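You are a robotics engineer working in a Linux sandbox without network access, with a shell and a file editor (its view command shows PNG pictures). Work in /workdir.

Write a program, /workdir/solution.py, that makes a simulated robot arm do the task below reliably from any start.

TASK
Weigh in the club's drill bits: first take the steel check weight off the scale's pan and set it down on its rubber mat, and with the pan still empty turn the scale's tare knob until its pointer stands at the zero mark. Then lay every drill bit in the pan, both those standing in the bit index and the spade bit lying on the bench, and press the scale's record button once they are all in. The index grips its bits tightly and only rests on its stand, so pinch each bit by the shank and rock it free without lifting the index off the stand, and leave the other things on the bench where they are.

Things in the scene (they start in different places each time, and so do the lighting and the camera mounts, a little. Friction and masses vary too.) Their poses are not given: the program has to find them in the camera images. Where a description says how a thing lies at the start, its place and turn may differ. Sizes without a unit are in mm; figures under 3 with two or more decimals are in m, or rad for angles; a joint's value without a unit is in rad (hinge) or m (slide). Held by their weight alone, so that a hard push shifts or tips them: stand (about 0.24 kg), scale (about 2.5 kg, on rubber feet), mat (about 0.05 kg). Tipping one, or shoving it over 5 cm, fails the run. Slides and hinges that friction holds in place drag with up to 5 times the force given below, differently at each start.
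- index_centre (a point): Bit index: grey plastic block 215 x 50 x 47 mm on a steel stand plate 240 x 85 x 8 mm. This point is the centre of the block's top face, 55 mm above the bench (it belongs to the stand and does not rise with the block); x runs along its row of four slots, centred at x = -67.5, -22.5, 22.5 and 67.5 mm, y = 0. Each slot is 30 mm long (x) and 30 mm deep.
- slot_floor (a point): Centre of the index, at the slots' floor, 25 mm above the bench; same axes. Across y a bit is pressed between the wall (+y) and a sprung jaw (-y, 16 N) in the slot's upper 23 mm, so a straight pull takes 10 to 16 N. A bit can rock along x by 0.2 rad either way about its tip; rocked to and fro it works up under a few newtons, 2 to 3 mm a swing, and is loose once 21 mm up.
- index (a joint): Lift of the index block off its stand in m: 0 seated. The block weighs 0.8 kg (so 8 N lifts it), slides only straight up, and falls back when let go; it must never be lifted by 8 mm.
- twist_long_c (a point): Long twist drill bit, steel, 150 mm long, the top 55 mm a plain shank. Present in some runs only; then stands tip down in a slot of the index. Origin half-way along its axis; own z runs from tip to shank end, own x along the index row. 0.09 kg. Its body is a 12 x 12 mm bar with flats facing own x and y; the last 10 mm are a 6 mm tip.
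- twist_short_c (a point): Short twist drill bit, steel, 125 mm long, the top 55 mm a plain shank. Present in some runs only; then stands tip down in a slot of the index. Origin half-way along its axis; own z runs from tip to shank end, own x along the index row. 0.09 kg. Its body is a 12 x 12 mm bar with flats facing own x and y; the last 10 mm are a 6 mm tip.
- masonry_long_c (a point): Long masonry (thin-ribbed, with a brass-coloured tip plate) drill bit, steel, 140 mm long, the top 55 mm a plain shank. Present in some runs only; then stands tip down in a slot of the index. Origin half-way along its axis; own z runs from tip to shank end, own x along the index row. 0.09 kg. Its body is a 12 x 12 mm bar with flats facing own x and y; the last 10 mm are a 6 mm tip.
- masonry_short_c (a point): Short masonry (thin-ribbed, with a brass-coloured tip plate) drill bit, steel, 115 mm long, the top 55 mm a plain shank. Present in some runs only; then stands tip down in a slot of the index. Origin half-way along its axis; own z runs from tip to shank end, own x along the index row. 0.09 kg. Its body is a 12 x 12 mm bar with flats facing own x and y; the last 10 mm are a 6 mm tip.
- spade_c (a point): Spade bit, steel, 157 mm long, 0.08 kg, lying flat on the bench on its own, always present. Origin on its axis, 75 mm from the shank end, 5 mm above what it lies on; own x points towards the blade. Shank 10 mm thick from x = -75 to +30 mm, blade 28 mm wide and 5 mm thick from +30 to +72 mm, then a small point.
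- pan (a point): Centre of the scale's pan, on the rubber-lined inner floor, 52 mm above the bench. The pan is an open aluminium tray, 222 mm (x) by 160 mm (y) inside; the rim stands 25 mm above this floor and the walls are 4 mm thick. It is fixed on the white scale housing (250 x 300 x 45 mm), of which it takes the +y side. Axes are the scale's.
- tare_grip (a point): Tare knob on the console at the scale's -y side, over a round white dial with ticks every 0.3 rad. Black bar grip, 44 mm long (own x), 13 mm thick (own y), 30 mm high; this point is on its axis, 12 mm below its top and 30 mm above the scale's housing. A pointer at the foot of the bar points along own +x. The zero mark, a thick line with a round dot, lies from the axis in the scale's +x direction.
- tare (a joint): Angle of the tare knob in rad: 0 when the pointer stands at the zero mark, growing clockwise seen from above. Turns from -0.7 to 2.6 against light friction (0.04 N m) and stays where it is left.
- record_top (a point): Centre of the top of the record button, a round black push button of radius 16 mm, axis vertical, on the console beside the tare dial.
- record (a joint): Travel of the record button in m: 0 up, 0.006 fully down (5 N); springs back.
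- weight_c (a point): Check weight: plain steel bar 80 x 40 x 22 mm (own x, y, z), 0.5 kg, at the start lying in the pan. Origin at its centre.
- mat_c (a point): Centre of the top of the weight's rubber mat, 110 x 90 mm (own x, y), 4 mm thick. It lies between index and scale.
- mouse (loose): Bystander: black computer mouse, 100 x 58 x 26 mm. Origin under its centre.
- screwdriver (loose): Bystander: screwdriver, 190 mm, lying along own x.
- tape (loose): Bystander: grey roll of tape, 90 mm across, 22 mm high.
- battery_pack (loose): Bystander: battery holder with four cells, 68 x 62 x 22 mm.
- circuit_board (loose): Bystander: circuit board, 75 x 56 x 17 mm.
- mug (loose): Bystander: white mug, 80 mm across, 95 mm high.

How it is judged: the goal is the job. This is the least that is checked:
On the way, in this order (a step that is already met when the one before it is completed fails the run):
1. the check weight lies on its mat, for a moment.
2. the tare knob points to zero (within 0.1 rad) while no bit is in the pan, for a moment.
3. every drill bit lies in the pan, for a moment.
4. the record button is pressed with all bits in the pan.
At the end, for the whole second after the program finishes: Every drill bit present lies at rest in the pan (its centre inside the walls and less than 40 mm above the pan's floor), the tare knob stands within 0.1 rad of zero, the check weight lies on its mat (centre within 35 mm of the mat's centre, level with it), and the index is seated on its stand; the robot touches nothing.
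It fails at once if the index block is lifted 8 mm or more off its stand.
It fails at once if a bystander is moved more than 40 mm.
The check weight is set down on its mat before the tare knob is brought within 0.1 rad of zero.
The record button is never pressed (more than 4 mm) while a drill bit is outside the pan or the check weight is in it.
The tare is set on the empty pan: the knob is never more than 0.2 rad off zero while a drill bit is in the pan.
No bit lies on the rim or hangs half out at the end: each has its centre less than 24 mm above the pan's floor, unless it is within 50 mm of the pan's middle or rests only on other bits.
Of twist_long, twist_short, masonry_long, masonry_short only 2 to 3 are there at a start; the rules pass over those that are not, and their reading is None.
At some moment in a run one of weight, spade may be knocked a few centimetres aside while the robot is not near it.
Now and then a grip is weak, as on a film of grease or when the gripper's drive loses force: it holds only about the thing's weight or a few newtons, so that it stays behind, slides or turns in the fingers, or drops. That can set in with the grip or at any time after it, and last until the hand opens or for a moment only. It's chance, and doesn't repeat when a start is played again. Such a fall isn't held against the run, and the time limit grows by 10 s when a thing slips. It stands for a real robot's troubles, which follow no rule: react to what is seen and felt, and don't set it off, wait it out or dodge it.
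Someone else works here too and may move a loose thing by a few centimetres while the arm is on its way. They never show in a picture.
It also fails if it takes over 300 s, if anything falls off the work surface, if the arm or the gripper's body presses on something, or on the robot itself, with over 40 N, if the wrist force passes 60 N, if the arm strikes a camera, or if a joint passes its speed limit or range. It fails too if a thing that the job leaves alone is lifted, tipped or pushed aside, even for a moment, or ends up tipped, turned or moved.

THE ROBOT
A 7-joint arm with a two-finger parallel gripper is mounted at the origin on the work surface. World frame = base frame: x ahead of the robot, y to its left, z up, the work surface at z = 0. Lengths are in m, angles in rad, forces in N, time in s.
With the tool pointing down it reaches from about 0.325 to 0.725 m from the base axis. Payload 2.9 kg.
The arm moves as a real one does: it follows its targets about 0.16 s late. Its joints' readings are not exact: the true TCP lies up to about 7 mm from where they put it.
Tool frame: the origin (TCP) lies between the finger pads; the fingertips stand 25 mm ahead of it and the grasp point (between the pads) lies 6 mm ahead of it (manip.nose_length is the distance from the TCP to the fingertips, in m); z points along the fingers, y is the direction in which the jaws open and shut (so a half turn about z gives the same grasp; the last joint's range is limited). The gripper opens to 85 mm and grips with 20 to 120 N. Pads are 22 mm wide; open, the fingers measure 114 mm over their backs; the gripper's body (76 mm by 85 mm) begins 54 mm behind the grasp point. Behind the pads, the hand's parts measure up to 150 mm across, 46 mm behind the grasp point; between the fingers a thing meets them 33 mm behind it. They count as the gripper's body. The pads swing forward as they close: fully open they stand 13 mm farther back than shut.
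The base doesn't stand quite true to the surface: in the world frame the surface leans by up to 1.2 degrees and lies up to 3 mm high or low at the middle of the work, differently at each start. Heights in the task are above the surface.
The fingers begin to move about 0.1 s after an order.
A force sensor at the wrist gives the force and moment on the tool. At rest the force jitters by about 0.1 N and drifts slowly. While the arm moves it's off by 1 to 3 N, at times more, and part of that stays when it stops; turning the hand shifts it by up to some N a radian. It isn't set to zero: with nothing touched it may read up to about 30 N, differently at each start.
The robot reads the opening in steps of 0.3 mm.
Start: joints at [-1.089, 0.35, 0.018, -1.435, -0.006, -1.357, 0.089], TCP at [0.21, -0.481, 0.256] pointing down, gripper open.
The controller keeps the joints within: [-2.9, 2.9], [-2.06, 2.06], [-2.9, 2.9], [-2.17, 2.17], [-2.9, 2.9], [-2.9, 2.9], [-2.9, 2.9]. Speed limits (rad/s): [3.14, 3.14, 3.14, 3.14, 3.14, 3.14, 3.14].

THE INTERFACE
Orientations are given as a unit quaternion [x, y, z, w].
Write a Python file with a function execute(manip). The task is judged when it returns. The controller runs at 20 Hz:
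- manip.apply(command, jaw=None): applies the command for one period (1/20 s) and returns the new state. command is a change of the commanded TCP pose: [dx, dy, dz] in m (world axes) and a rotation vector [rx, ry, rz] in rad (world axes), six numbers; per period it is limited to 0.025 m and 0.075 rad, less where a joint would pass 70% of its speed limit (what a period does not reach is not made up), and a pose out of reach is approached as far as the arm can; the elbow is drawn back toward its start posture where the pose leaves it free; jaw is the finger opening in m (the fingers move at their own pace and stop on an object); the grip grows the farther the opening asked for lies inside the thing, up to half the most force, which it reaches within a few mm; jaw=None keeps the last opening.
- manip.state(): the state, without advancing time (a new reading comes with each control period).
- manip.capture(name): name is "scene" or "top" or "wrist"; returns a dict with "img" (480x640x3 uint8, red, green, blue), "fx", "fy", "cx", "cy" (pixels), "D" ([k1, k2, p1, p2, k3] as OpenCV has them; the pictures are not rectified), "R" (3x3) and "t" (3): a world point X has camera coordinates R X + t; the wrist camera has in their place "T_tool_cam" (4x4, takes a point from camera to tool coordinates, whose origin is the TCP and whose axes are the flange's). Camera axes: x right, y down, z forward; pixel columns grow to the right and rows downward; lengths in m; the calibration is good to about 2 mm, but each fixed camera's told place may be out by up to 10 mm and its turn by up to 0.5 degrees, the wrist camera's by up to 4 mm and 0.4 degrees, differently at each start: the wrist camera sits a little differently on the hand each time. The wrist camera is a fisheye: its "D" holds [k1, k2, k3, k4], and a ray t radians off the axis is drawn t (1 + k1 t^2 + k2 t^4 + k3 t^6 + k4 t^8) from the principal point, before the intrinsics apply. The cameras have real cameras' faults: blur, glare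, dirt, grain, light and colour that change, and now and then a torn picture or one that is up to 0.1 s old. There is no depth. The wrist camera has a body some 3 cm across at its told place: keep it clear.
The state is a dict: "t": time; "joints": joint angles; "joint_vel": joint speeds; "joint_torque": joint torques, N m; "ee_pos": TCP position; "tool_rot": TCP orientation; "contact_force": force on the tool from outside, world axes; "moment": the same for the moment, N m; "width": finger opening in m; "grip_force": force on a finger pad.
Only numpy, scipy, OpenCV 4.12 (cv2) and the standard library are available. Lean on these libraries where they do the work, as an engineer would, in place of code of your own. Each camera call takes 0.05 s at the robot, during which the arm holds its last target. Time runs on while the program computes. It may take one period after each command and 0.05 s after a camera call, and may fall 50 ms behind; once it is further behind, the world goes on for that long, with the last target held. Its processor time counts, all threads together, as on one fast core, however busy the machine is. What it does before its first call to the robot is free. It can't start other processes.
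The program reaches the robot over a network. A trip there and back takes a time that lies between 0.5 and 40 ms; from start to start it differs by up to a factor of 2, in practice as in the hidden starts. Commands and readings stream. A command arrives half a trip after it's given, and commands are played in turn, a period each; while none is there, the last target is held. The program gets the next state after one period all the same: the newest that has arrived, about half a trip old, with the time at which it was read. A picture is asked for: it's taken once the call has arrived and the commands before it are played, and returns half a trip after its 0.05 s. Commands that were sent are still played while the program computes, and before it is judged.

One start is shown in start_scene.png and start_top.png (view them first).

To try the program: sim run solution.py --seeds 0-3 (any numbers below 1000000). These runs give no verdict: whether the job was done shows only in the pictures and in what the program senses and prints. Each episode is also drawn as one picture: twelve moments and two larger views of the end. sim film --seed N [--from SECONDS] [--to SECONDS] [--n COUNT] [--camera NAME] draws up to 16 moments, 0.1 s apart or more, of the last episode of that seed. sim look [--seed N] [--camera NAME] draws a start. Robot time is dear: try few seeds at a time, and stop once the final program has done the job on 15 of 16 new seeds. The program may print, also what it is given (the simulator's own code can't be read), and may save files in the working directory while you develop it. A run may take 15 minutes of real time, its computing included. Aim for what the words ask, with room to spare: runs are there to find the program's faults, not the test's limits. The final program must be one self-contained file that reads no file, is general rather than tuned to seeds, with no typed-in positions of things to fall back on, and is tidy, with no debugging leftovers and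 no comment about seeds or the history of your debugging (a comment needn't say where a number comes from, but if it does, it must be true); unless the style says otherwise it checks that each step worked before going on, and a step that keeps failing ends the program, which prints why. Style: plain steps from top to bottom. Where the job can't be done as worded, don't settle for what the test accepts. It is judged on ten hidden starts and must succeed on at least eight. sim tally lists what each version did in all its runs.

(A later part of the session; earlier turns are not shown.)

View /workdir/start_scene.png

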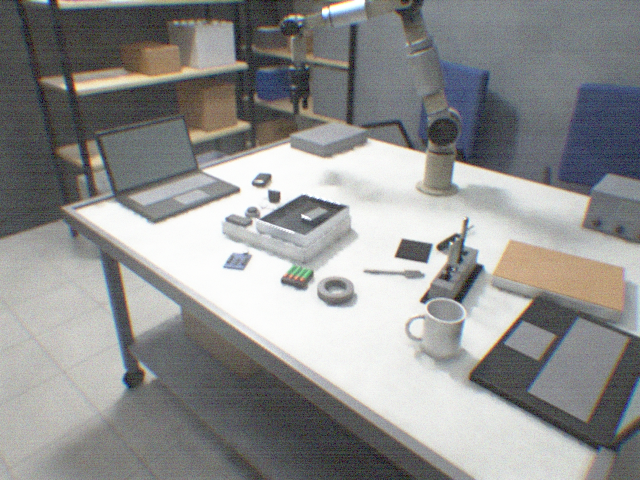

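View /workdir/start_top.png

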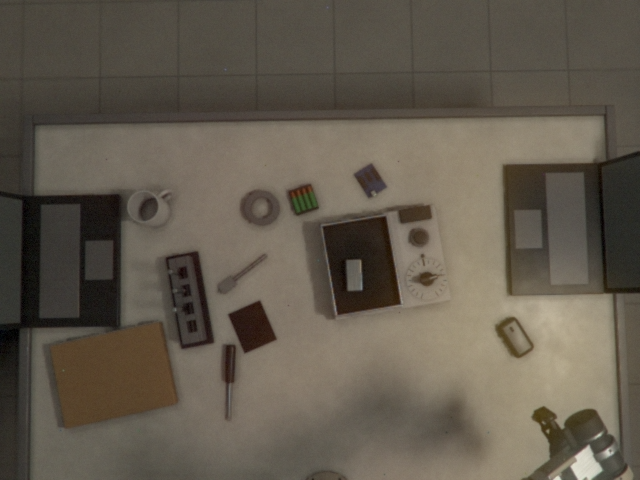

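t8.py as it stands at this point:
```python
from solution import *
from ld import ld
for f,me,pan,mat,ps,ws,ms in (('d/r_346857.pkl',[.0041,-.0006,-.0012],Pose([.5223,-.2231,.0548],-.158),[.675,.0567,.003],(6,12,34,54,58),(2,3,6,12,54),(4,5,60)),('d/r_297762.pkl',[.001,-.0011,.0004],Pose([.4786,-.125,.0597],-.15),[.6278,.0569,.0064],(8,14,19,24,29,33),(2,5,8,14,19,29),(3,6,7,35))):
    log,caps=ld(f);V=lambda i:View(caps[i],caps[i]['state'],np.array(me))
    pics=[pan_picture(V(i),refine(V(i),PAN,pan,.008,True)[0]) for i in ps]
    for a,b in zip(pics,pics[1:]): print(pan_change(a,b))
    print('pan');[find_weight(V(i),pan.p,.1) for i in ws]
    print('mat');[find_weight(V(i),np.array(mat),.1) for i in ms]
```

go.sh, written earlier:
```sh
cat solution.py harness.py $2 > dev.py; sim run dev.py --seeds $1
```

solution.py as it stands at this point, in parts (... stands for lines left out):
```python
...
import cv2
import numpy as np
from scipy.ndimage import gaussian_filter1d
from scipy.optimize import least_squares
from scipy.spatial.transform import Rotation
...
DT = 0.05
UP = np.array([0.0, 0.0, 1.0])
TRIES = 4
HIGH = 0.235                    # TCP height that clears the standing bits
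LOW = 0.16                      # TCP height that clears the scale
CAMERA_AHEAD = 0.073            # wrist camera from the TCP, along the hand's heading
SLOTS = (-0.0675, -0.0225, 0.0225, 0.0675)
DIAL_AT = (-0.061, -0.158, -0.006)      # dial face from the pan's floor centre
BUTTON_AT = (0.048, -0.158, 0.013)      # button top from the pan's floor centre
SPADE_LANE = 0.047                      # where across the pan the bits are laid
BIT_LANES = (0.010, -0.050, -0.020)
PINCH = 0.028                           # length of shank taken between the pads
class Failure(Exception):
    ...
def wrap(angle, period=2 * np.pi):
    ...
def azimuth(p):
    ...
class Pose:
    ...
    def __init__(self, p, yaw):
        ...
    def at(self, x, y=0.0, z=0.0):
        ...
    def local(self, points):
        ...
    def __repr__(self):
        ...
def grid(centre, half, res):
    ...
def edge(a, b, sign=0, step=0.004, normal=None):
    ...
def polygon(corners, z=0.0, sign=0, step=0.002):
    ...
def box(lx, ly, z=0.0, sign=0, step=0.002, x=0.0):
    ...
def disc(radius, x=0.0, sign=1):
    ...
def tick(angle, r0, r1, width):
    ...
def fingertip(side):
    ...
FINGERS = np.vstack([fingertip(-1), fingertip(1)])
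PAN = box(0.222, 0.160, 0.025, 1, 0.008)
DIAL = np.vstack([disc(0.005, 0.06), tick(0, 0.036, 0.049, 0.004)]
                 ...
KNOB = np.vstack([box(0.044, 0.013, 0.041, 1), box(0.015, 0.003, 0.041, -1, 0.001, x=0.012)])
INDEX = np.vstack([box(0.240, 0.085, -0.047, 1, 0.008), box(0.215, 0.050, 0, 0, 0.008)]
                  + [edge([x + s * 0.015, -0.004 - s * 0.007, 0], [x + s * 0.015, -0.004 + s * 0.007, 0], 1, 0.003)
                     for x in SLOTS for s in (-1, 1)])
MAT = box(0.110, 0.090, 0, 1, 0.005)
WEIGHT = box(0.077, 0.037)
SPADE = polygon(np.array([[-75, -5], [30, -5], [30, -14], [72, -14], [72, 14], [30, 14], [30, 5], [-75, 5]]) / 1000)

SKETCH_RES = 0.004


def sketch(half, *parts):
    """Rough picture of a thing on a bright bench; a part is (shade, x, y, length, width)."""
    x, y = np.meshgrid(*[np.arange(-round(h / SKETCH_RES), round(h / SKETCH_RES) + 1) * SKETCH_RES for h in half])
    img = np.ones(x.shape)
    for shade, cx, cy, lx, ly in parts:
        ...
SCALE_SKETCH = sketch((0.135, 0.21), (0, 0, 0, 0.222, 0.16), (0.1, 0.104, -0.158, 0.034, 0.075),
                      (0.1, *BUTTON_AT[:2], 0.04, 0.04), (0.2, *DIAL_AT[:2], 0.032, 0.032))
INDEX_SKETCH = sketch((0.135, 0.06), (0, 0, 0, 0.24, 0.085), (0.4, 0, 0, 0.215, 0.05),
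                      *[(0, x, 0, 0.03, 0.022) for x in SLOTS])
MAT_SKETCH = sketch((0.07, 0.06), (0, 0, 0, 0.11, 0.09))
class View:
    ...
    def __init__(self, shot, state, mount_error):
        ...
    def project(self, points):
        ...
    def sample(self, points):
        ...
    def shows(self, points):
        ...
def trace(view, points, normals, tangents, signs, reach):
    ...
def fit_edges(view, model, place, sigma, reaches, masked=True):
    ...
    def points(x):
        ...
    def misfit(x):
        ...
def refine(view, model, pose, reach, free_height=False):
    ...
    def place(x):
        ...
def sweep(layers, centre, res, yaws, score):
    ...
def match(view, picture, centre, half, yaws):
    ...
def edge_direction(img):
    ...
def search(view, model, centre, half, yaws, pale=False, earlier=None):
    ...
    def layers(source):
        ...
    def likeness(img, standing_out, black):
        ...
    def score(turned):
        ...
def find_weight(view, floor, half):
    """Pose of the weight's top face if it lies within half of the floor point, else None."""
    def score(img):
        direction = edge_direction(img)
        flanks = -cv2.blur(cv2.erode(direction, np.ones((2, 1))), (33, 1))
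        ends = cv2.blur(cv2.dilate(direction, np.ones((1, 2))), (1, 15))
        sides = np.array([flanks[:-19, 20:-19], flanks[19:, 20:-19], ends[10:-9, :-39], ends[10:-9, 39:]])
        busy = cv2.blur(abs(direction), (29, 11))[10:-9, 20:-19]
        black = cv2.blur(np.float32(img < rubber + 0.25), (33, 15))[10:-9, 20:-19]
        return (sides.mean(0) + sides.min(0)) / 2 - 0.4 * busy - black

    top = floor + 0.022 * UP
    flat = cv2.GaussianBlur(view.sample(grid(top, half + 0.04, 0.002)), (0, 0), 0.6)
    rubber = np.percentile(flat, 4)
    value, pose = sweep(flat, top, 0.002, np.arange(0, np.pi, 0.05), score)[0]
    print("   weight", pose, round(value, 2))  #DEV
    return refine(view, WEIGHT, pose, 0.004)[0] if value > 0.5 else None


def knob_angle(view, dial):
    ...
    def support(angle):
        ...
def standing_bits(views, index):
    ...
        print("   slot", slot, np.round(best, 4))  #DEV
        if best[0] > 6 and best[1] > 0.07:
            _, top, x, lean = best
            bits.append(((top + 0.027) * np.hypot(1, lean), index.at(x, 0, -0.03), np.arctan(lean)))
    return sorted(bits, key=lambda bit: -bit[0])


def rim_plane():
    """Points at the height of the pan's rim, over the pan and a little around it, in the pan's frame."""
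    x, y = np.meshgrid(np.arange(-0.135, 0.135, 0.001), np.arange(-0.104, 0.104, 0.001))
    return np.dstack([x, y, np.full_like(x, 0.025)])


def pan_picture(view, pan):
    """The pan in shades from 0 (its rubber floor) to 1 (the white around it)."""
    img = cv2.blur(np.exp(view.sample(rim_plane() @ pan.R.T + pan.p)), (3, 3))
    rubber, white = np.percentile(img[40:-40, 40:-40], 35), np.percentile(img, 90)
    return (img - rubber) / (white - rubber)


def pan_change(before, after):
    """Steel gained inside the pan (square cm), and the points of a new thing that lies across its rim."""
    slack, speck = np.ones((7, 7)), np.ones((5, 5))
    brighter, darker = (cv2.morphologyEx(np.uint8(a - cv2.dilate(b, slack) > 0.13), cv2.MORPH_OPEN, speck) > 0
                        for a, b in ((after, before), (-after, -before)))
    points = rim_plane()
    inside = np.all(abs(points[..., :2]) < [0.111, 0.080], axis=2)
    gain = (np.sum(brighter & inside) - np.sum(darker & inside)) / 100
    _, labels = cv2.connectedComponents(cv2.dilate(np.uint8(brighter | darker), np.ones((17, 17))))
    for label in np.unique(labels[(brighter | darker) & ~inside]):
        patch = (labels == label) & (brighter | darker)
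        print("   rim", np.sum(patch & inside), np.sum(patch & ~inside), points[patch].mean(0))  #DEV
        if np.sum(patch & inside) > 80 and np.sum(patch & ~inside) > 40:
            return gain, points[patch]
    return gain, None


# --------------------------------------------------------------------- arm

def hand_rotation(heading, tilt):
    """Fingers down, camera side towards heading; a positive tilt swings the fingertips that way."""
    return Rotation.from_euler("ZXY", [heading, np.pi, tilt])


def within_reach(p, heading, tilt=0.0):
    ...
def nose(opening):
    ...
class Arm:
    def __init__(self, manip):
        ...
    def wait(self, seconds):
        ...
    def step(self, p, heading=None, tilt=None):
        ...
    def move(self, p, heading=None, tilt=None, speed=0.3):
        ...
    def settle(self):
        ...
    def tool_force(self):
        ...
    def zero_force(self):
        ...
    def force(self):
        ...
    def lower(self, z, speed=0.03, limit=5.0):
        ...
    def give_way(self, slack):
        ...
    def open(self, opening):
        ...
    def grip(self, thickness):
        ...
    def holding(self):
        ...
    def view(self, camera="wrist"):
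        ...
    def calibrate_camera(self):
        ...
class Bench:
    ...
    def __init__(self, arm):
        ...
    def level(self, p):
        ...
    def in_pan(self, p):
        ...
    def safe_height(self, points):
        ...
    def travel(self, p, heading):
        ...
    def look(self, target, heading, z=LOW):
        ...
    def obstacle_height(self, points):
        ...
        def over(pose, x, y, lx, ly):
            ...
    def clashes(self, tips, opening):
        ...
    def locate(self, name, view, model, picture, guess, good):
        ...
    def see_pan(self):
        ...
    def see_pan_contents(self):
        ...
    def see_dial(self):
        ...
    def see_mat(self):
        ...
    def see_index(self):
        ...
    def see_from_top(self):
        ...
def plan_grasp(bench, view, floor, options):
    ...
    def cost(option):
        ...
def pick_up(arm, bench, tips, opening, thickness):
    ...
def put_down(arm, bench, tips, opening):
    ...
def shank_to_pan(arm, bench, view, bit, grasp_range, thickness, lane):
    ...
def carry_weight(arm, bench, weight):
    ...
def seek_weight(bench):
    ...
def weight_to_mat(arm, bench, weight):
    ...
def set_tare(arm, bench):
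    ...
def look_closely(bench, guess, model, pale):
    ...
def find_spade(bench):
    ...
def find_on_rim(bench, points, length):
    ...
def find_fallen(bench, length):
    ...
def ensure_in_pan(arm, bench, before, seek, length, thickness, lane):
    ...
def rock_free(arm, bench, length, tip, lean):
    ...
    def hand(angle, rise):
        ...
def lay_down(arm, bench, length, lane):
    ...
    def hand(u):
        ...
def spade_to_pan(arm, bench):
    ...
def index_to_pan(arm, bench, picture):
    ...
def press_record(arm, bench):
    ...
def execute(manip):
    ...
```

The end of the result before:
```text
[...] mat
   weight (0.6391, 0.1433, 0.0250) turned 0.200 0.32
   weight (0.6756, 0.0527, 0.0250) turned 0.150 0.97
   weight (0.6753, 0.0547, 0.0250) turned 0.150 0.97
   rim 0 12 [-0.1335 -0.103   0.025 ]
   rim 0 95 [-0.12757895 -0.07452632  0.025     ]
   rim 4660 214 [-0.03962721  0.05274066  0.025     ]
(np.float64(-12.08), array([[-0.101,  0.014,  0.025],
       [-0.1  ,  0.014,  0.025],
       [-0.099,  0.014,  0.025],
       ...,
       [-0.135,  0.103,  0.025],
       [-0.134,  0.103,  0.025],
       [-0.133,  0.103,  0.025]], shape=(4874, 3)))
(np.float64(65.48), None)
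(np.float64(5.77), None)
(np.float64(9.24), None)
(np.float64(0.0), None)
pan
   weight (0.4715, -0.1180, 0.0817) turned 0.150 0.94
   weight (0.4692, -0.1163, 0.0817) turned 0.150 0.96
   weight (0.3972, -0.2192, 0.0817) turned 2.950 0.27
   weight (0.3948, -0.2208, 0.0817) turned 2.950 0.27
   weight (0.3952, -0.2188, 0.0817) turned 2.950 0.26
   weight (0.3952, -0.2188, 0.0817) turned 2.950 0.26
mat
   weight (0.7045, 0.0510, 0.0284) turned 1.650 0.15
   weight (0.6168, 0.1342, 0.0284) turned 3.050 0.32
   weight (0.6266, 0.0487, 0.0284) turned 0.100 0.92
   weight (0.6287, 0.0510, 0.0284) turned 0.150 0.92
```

```bash
cd /workdir; cat >> t8.py <<'E'
cv2.imwrite('m.png',np.vstack([np.hstack([np.clip(p*200+40,0,255).astype('u1') for p in pics[i:i+3]]) for i in (0,3)]).repeat(2,0).repeat(2,1))
E
python3 t8.py >/dev/null
```

View /workdir/m.png

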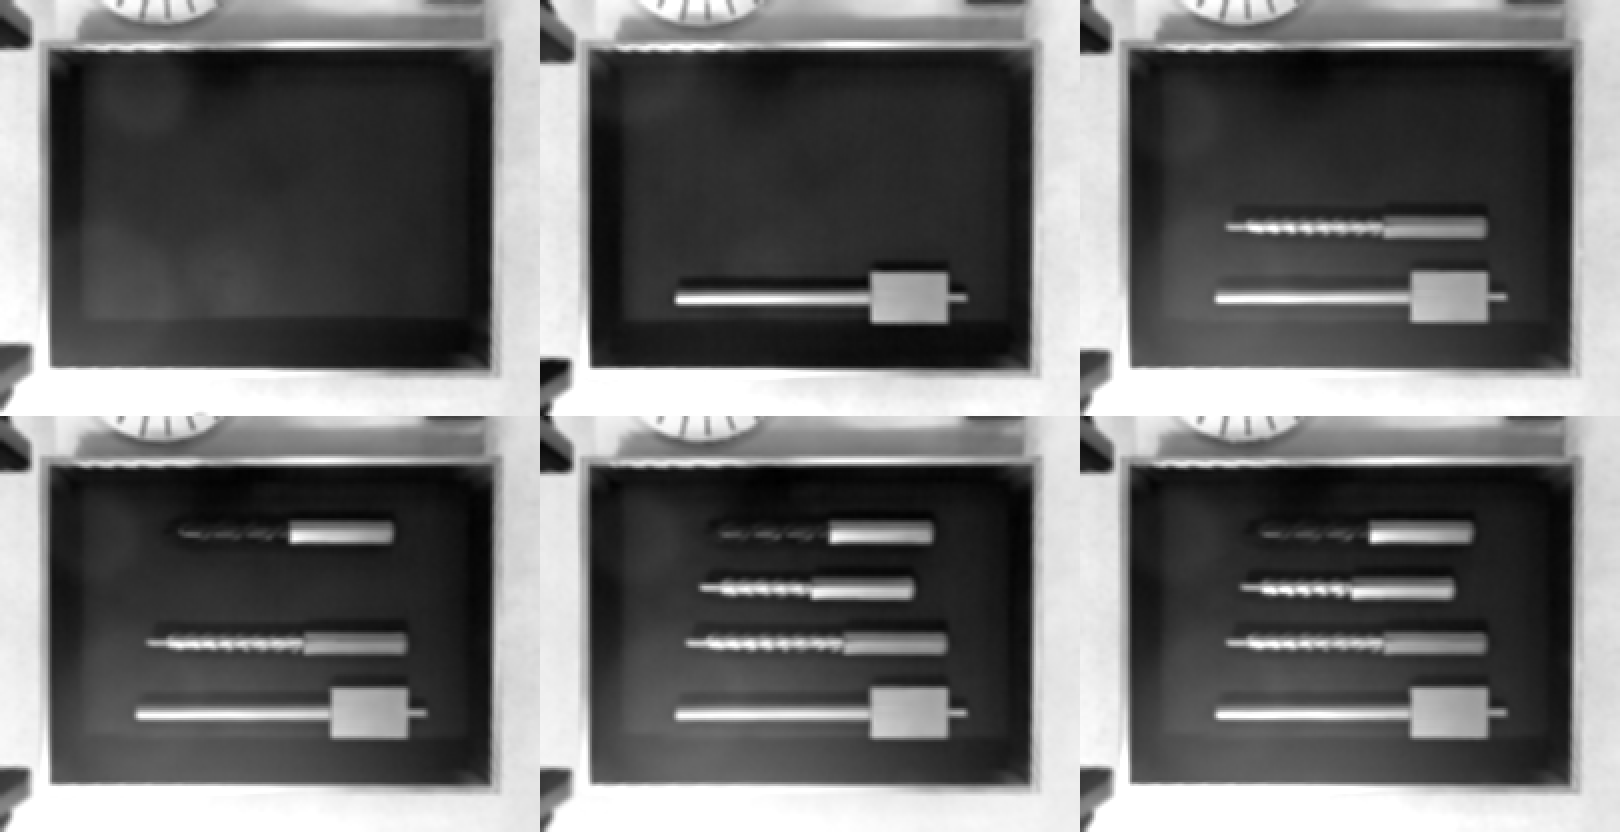

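```bash
cd /workdir; cat > ed.py <<'E'
s=open('solution.py').read()
def rep(a,b):
    global s
    assert s.count(a)==1,(a,s.count(a)); s=s.replace(a,b)
def between(a,b,new):
    global s
    i=s.index(a); j=s.index(b,i) if b else len(s); s=s[:i]+new+s[j:]
def save(): open('solution.py','w').write(s)
E
python3 - <<'E'
from ed import *
between('def rim_plane','# --------------------------------------------------------------------- arm','''def pan_picture(view, pan):
    """Narrow things at RIM_PLANE: pale ones on the pan's dark floor, dark ones on the white around it."""
    img = cv2.blur(np.exp(view.sample(RIM_PLANE @ pan.R.T + pan.p)), (3, 3))
    rubber, white = np.percentile(img[WITHIN_RIM], 35), np.percentile(img, 90)
    img, wide = (img - rubber) / (white - rubber), np.ones((37, 37))
    pale = cv2.morphologyEx(np.where(WITHIN_RIM, img, 0), cv2.MORPH_TOPHAT, wide)
    dark = cv2.morphologyEx(np.where(WITHIN_RIM, 1, img), cv2.MORPH_BLACKHAT, wide)
    return np.minimum(np.where(WITHIN_RIM, pale, dark), 0.35)


def pan_change(before, after):
    """Steel gained inside the pan (square cm), and the points of a new thing that lies across its rim."""
    slack, speck = np.ones((7, 7)), np.ones((4, 4))
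    new, gone = (cv2.morphologyEx(np.uint8(a - cv2.dilate(b, slack) > 0.17), cv2.MORPH_OPEN, speck) > 0
                 for a, b in ((after, before), (before, after)))
    gain = (np.sum(new & WITHIN_RIM) - np.sum(gone & WITHIN_RIM)) / 100
    _, labels = cv2.connectedComponents(cv2.dilate(np.uint8(new), np.ones((17, 17))))
    for label in np.unique(labels[new & ~WITHIN_RIM]):
        patch = new & (labels == label)
        print("   rim", np.sum(patch & WITHIN_RIM), np.sum(patch & ~WITHIN_RIM), RIM_PLANE[patch].mean(0))  #DEV
        if np.sum(patch & WITHIN_RIM) > 80 and np.sum(patch & ~WITHIN_RIM) > 40:
            return gain, RIM_PLANE[patch]
    return gain, None


''')
rep('''SKETCH_RES = 0.004
''','''# Points a millimetre apart at the height of the pan's rim, over the pan and a little around it.
RIM_PLANE = np.dstack(np.meshgrid(np.arange(-0.13, 0.13, 0.001), np.arange(-0.1, 0.1, 0.001), 0.025))
WITHIN_RIM = np.all(abs(RIM_PLANE[..., :2]) < [0.110, 0.079], axis=2)

SKETCH_RES = 0.004
''')
rep("value > 0.5 else","value > 0.52 else")
save()
E
python3 t8.py | grep -v weight; sh go.sh 10-12 | cut -c1-170
```

```text
(np.float64(19.32), None)
(np.float64(5.54), None)
(np.float64(11.13), None)
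(np.float64(0.0), None)
pan
mat
   rim 0 12 [-0.129  -0.0735  0.025 ]
(np.float64(19.68), None)
(np.float64(10.32), None)
(np.float64(5.86), None)
(np.float64(8.85), None)
   rim 0 441 [-0.06840363  0.08946712  0.025     ]
(np.float64(0.0), None)
pan
mat
seed 10: ran (166.97 s, 1.07 s of it while the program computed)
  peaks (forces smoothed over 0.04 s; joint_speed as a share of its limit): {'wrist_N': 18.62, 'joint_speed': 0.44}; upsets: ['weight knocked at 20.1 s']
  printed:
       0.7 c0    mount [ 0.0032  0.0031 -0.002 ] 0.8823529411764706
       0.9 c1    coarse 0.8406562209129333 0.7688941359519958 0.9713979959487915 (0.5740, -0.1679, 0.0520) turned 0.100 (0.5303, 0.2821, 0.0550) turned 0.150 (0.7071, 0.0
       3.5 c2    locate pan (0.5840, -0.1708, 0.0586) turned 0.088 1.0
       3.5 c2    weight (0.5863, -0.1822, 0.0806) turned 2.800 0.97
       4.7 c3    weight (0.5860, -0.1826, 0.0806) turned 2.850 0.91
       8.6 c3    pick (0.5878, -0.1843, 0.0636) turned -0.334 0.056 False 0.0
       9.9 c3    grip 0.03857 60.906604528427124 [ 0.  -1.2  4.5]
      12.6 c4    locate mat (0.7136, 0.0261, 0.0094) turned -0.088 1.0
      16.8 c4    put True 0.0018 0.03857
      19.4 c5    locate mat (0.7135, 0.0264, 0.0090) turned -0.089 1.0
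      19.4 c5    weight (0.7137, 0.0284, 0.0310) turned 3.050 0.96
      19.5 c5 the check weight is on its mat
      21.4 c6    locate pan (0.5838, -0.1720, 0.0587) turned 0.086 1.0
      22.8 c7    dial (0.5356, -0.3349, 0.0527) turned 0.086 1.0 1.986 0.55
      30.1 c7    grip 0.0116 58.3872789144516 [-0.5 -0.1 -8.9]
      36.6 c8    dial (0.5356, -0.3343, 0.0527) turned 0.087 1.0 -0.001 0.56
      36.6 c8 the tare is at zero
      38.0 c9    locate pan (0.5837, -0.1713, 0.0586) turned 0.087 1.0
      42.9 c11    close (0.4844, 0.0844, 0.0079) turned 1.740 (0.4835, 0.0832, 0.0079) turned 1.692 0.93 0.66
      50.4 c11    pick (0.4835, 0.0832, 0.0039) turned 1.692 0.026000000000000002 True 0.0036
      51.8 c11    grip 0.00783 58.90203773975372 [ 0.1  0.4 -0.5]
      55.8 c12    locate pan (0.5837, -0.1728, 0.0584) turned 0.086 1.0
      60.1 c12    put True -0.0005 0.00783
      62.7 c13    locate pan (0.5834, -0.1728, 0.0582) turned 0.085 1.0
      62.7 c13    gain 28.88
      62.7 c13 the spade bit is in the pan
      67.8 c16    locate index (0.5339, 0.2876, 0.0650) turned 0.181 0.72
      67.8 c16    slot -0.0675 [0]
      67.8 c16    slot -0.0225 [ 3.80523e+01  1.26000e-01 -2.25000e-02  0.00000e+00]
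      67.9 c16    slot 0.0225 [0]
      67.9 c16    slot 0.0675 [16.3215  0.109   0.0675  0.    ]
      73.9 c16    grip 0.01073 59.606468081474304 [-0.3 -1.3  3.2]
      85.2 c16    rocked 11.25 0.0254 43 0.01073
      89.8 c17    locate pan (0.5849, -0.1706, 0.0584) turned 0.089 0.99
      92.7 c17    lay 1 0.0028
      95.5 c17    laid 0 [1.3 0.8 6.9] 0.01073 57
      97.6 c18    locate pan (0.5841, -0.1710, 0.0588) turned 0.088 1.0
      97.6 c18    gain 11.45
     102.8 c21    locate index (0.5256, 0.2868, 0.0660) turned 0.182 0.73
     102.8 c21    slot -0.0675 [0]
     102.8 c21    slot -0.0225 [0]
     102.8 c21    slot 0.0225 [0]
     102.8 c21    slot 0.0675 [21.8922  0.101   0.0675  0.    ]
     108.1 c21    grip 0.01073 59.39688742160797 [-0.  -0.3  2.1]
     119.4 c21    rocked 11.25 0.0271 44 0.01044
     124.2 c22    locate pan (0.5848, -0.1705, 0.0587) turned 0.089 1.0
     127.0 c22    lay 1 0.0023
     129.8 c22    laid 0 [1.4 1.1 7.5] 0.01044 57
     132.1 c23    locate pan (0.5840, -0.1712, 0.0586) turned 0.087 1.0
     132.1 c23    gain 6.72
     137.3 c26    locate index (0.5158, 0.2828, 0.0660) turned 0.183 0.76
     137.3 c26    slot -0.0675 [0]
     137.3 c26    slot -0.0225 [0]
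     137.3 c26    slot 0.0225 [0]
     137.3 c26    slot 0.0675 [0]
     137.3 c26 the index is empty and its bits are in the pan
     140.6 c27    locate pan (0.5837, -0.1715, 0.0583) turned 0.087 1.0
     142.0 c28    dial (0.5367, -0.3333, 0.0523) turned 0.088 1.0 0.024 0.53
     146.3 c28    press True 0.0063
     147.3 c28 the record button has been pressed
     150.0 c29    locate mat (0.7134, 0.0265, 0.0099) turned -0.088 0.9
     150.0 c29    weight (0.7631, 0.0184, 0.0319) turned 3.100 0.83
     151.0 c30    weight (0.7639, 0.0169, 0.0319) turned 3.050 0.9
     154.6 c30    pick (0.7765, 0.0172, 0.0149) turned -0.086 0.056 False 0.0
     156.0 c30    grip 0.03857 61.58259630203247 [ 0.1 -0.6  3. ]
     158.5 c31    locate mat (0.7138, 0.0264, 0.0095) turned -0.091 1.0
     162.6 c31    put True 0.0012 0.03857
     165.3 c32    locate mat (0.7134, 0.0266, 0.0096) turned -0.087 1.0
     165.3 c32    weight (0.7016, 0.0297, 0.0316) turned 3.050 0.93
     165.3 c32 the check weight is still on its mat: done
    d/r_163533.pkl
seed 11: ran (166.02 s, 1.05 s of it while the program computed)
  peaks (forces smoothed over 0.04 s; joint_speed as a share of its limit): {'wrist_N': 16.8, 'joint_speed': 0.43}; upsets: ['spade knocked at 33.6 s']
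  printed:
       0.7 c0    mount [ 0.0041 -0.0006 -0.0012] 0.9411764705882353
       0.9 c1    coarse 0.7823448777198792 0.8445307612419128 0.968482494354248 (0.5073, -0.2239, 0.0520) turned -0.150 (0.5882, 0.2193, 0.0550) turned 0.150 (0.6564, 0.0
       3.2 c2    locate pan (0.5236, -0.2237, 0.0554) turned -0.162 1.0
       3.2 c2    weight (0.4725, -0.2329, 0.0774) turned 0.450 0.93
       4.5 c3    weight (0.4721, -0.2321, 0.0774) turned 0.450 0.9
       9.2 c3    pick (0.4718, -0.2329, 0.0604) turned 0.433 0.056 False 0.0
      10.6 c3    grip 0.03973 16.578114330768585 [-0.1  0.6 -0.6]
      14.2 c4    locate mat (0.6777, 0.0560, 0.0045) turned 0.140 1.0
      14.2 c4    weight (0.5719, 0.1276, 0.0265) turned 1.850 0.22
      16.2 c5    locate pan (0.5237, -0.2232, 0.0550) turned -0.161 0.99
      16.2 c5    weight (0.4726, -0.2323, 0.0770) turned 0.450 0.95
      17.6 c6    weight (0.4710, -0.2344, 0.0770) turned 0.450 0.89
      21.5 c6    pick (0.4723, -0.2332, 0.0600) turned 0.445 0.056 False 0.0
      22.9 c6    grip 0.03857 59.736512303352356 [-1.9  1.4  5.6]
      26.1 c7    locate mat (0.6774, 0.0558, 0.0049) turned 0.139 1.0
      30.1 c7    put True 0.0026 0.03857
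      32.8 c8    locate mat (0.6773, 0.0576, 0.0048) turned 0.141 1.0
      32.8 c8    weight (0.6775, 0.0556, 0.0268) turned 0.150 0.96
      32.8 c8 the check weight is on its mat
      34.9 c9    locate pan (0.5237, -0.2232, 0.0549) turned -0.162 0.99
      36.4 c10    dial (0.4382, -0.3689, 0.0489) turned -0.163 0.99 1.341 0.46
      42.1 c10    grip 0.0116 58.657312989234924 [-4.4  2.2 -3.9]
      47.6 c11    dial (0.4360, -0.3695, 0.0489) turned -0.166 1.0 0.008 0.62
      47.6 c11 the tare is at zero
      49.0 c12    locate pan (0.5231, -0.2241, 0.0554) turned -0.165 0.98
      53.7 c14    close (0.6094, 0.0764, 0.0065) turned 1.620 (0.6100, 0.0765, 0.0065) turned 1.656 0.82 0.94
      62.1 c14    pick (0.6092, 0.0864, 0.0025) turned 1.656 0.026000000000000002 True 0.0025
      63.5 c14    grip 0.00725 60.325229773297906 [-0.3  0.2 -1. ]
      67.8 c15    locate pan (0.5232, -0.2232, 0.0547) turned -0.163 0.99
      71.8 c15    put True 0.0036 0.00725
      74.5 c16    locate pan (0.5231, -0.2237, 0.0549) turned -0.164 0.97
      74.5 c16    gain 19.48
      74.5 c16 the spade bit is in the pan
      79.6 c19    locate index (0.6056, 0.2284, 0.0575) turned 0.147 0.86
      79.6 c19    slot -0.0675 [25.4755  0.11   -0.0695  0.    ]
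      79.6 c19    slot -0.0225 [0]
      79.7 c19    slot 0.0225 [ 3.46219e+01  1.26000e-01  2.45000e-02 -3.00000e-02]
      79.7 c19    slot 0.0675 [0.1402 0.041  0.0675 0.    ]
      84.8 c19    grip 0.01044 59.07657265663147 [0.4 0.9 1.6]
      97.5 c19    rocked 12.75 0.026 45 0.01044
     102.3 c20    locate pan (0.5232, -0.2238, 0.0552) turned -0.162 1.0
     105.0 c20    lay 1 0.0064
     107.8 c20    laid 0 [ 2.2 -0.3  2.3] 0.01044 57
     110.0 c21    locate pan (0.5231, -0.2233, 0.0551) turned -0.163 0.98
     110.0 c21    gain 5.97
     115.1 c24    locate index (0.5972, 0.2266, 0.0563) turned 0.142 0.86
     115.1 c24    slot -0.0675 [20.3621  0.11   -0.0695  0.    ]
     115.1 c24    slot -0.0225 [0]
     115.1 c24    slot 0.0225 [0]
     115.2 c24    slot 0.0675 [0]
     119.9 c24    grip 0.01189 2.2684496641159058 [ 0.1  1.  -0.2]
     132.7 c24    rocked 12.75 0.0276 45 0.01073
     137.0 c25    locate pan (0.5234, -0.2235, 0.0551) turned -0.162 0.98
     139.8 c25    lay 1 0.0042
     142.6 c25    laid 0 [3.6 0.1 2. ] 0.01102 44
     144.8 c26    locate pan (0.5227, -0.2243, 0.0550) turned -0.164 0.93
     144.8 c26    gain 10.89
     150.0 c29    locate index (0.5891, 0.2244, 0.0563) turned 0.159 0.82
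     150.0 c29    slot -0.0675 [0]
     150.0 c29    slot -0.0225 [0]
     150.0 c29    slot 0.0225 [0]
     150.0 c29    slot 0.0675 [0]
     150.0 c29 the index is empty and its bits are in the pan
     153.2 c30    locate pan (0.5229, -0.2232, 0.0545) turned -0.163 0.98
     154.6 c31    dial (0.4375, -0.3682, 0.0485) turned -0.164 1.0 0.007 0.61
     160.3 c31    press True 0.0027
     161.2 c31 the record button has been pressed
     164.3 c32    locate mat (0.6769, 0.0566, 0.0046) turned 0.146 1.0
     164.3 c32    weight (0.6775, 0.0526, 0.0266) turned 0.150 0.97
     164.3 c32 the check weight is still on its mat: done
    d/r_346857.pkl
seed 12: stopped at 148.28 s: the force at the wrist passed 60 N (148.28 s, 1.04 s of it while the program computed)
  peaks (forces smoothed over 0.04 s; joint_speed as a share of its limit): {'wrist_N': 60.06, 'joint_speed': 0.46}; upsets: ['weight knocked at 20.7 s']
  printed:
       0.7 c0    mount [-0.0005  0.0009  0.0021] 0.8529411764705882
       0.9 c1    coarse 0.7345075011253357 0.8308013677597046 0.9450798630714417 (0.5813, -0.0749, 0.0520) turned -0.050 (0.5691, 0.3066, 0.0550) turned -0.200 (0.7017, 0
       3.9 c2    locate pan (0.5873, -0.0835, 0.0597) turned -0.039 0.97
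       3.9 c2    weight (0.5460, -0.0649, 0.0817) turned 0.300 0.96
       5.2 c3    weight (0.5448, -0.0627, 0.0817) turned 0.300 0.96
       9.4 c3    pick (0.5438, -0.0613, 0.0647) turned 0.298 0.056 False 0.0
      10.8 c3    grip 0.03857 60.155625343322754 [-0.1 -2.8 -0.5]
      13.3 c4    locate mat (0.7085, 0.0865, 0.0094) turned -0.203 1.0
      17.3 c4    put True 0.0045 0.03857
      20.0 c5    locate mat (0.7082, 0.0873, 0.0094) turned -0.203 1.0
      20.0 c5    weight (0.7101, 0.0869, 0.0314) turned 2.900 0.96
      20.1 c5 the check weight is on its mat
      21.8 c6    locate pan (0.5876, -0.0825, 0.0593) turned -0.036 0.97
      23.2 c7    dial (0.5208, -0.2372, 0.0533) turned -0.037 1.0 0.724 0.5
      27.7 c7    grip 0.0116 58.480326533317566 [-3.7 -2.8 -6.4]
      32.1 c8    dial (0.5207, -0.2379, 0.0533) turned -0.039 1.0 -0.021 0.43
      32.1 c8 the tare is at zero
      33.5 c9    locate pan (0.5876, -0.0836, 0.0597) turned -0.038 0.97
      38.5 c11    close (0.4781, 0.1740, 0.0084) turned 1.440 (0.4765, 0.1763, 0.0084) turned 1.430 0.99 0.84
      46.9 c11    pick (0.4765, 0.1763, 0.0044) turned 1.430 0.026000000000000002 True -0.003
      48.4 c11    grip 0.00783 58.90123009121453 [-0.1  0.2 -1. ]
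      52.2 c12    locate pan (0.5878, -0.0825, 0.0590) turned -0.036 0.98
      56.5 c12    put True -0.0012 0.00783
      59.1 c13    locate pan (0.5879, -0.0824, 0.0596) turned -0.037 0.98
      59.1 c13    gain 21.25
      59.1 c13 the spade bit is in the pan
      64.1 c16    locate index (0.5722, 0.3042, 0.0574) turned -0.212 0.74
      64.1 c16    slot -0.0675 [0]
      64.1 c16    slot -0.0225 [ 3.40944e+01  1.27000e-01 -2.45000e-02  0.00000e+00]
      64.1 c16    slot 0.0225 [2.14259e+01 9.10000e-02 2.05000e-02 0.00000e+00]
      64.1 c16    slot 0.0675 [0]
      69.4 c16    grip 0.01073 59.48963820934296 [-0.1 -0.7  1.8]
      79.2 c16    rocked 9.75 0.0254 42 0.01044
      83.4 c17    locate pan (0.5881, -0.0816, 0.0593) turned -0.036 0.98
      86.2 c17    lay 1 0.0026
      89.0 c17    laid 0 [3.6 0.1 6.1] 0.01044 57
      91.1 c18    locate pan (0.5876, -0.0826, 0.0595) turned -0.036 0.97
      91.1 c18    gain 8.14
      96.0 c21    locate index (0.5680, 0.3061, 0.0571) turned -0.214 0.78
      96.0 c21    slot -0.0675 [0]
      96.0 c21    slot -0.0225 [0]
      96.0 c21    slot 0.0225 [20.4665  0.091   0.0235 -0.03  ]
      96.0 c21    slot 0.0675 [0]
     102.5 c21    grip 0.01073 59.396631717681885 [-0.4 -0.1  1.6]
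     113.0 c21    rocked 10.5 0.0267 27 0.01044
     117.7 c22    locate pan (0.5878, -0.0819, 0.0591) turned -0.036 1.0
     120.3 c22    lay 1 0.0102
     123.1 c22    laid 0 [ 4.3 -0.4  6.9] 0.01044 61
     125.4 c23    locate pan (0.5878, -0.0816, 0.0595) turned -0.036 0.99
     125.4 c23    gain 11.19
     130.3 c26    locate index (0.5618, 0.3042, 0.0581) turned -0.244 0.75
     130.3 c26    slot -0.0675 [0]
     130.3 c26    slot -0.0225 [0]
     130.3 c26    slot 0.0225 [0]
     130.4 c26    slot 0.0675 [0]
     130.4 c26 the index is empty and its bits are in the pan
     133.3 c27    locate pan (0.5875, -0.0821, 0.0592) turned -0.038 1.0
     134.8 c28    dial (0.5209, -0.2371, 0.0532) turned -0.037 1.0 0.01 0.43
     139.2 c28    press True 0.0029
     140.1 c28 the record button has been pressed
     142.7 c29    locate mat (0.7082, 0.0876, 0.0099) turned -0.202 1.0
     142.7 c29    weight (0.8077, 0.1602, 0.0319) turned 1.450 0.23
     144.4 c30    locate pan (0.5875, -0.0823, 0.0594) turned -0.037 0.99
     144.4 c30    weight (0.6093, -0.1853, 0.0814) turned 3.100 0.26
     145.7 c31    weight (0.6601, -0.0518, 0.0281) turned 3.000 0.54
     147.0 c32    weight (0.6574, -0.0371, 0.0281) turned 3.100 0.57
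seed 10 drawn, picture: /workdir/pics/film_15_10.png
seed 11 drawn, picture: /workdir/pics/film_15_11.png
seed 12 drawn, picture: /workdir/pics/film_15_12.png
3 run
```

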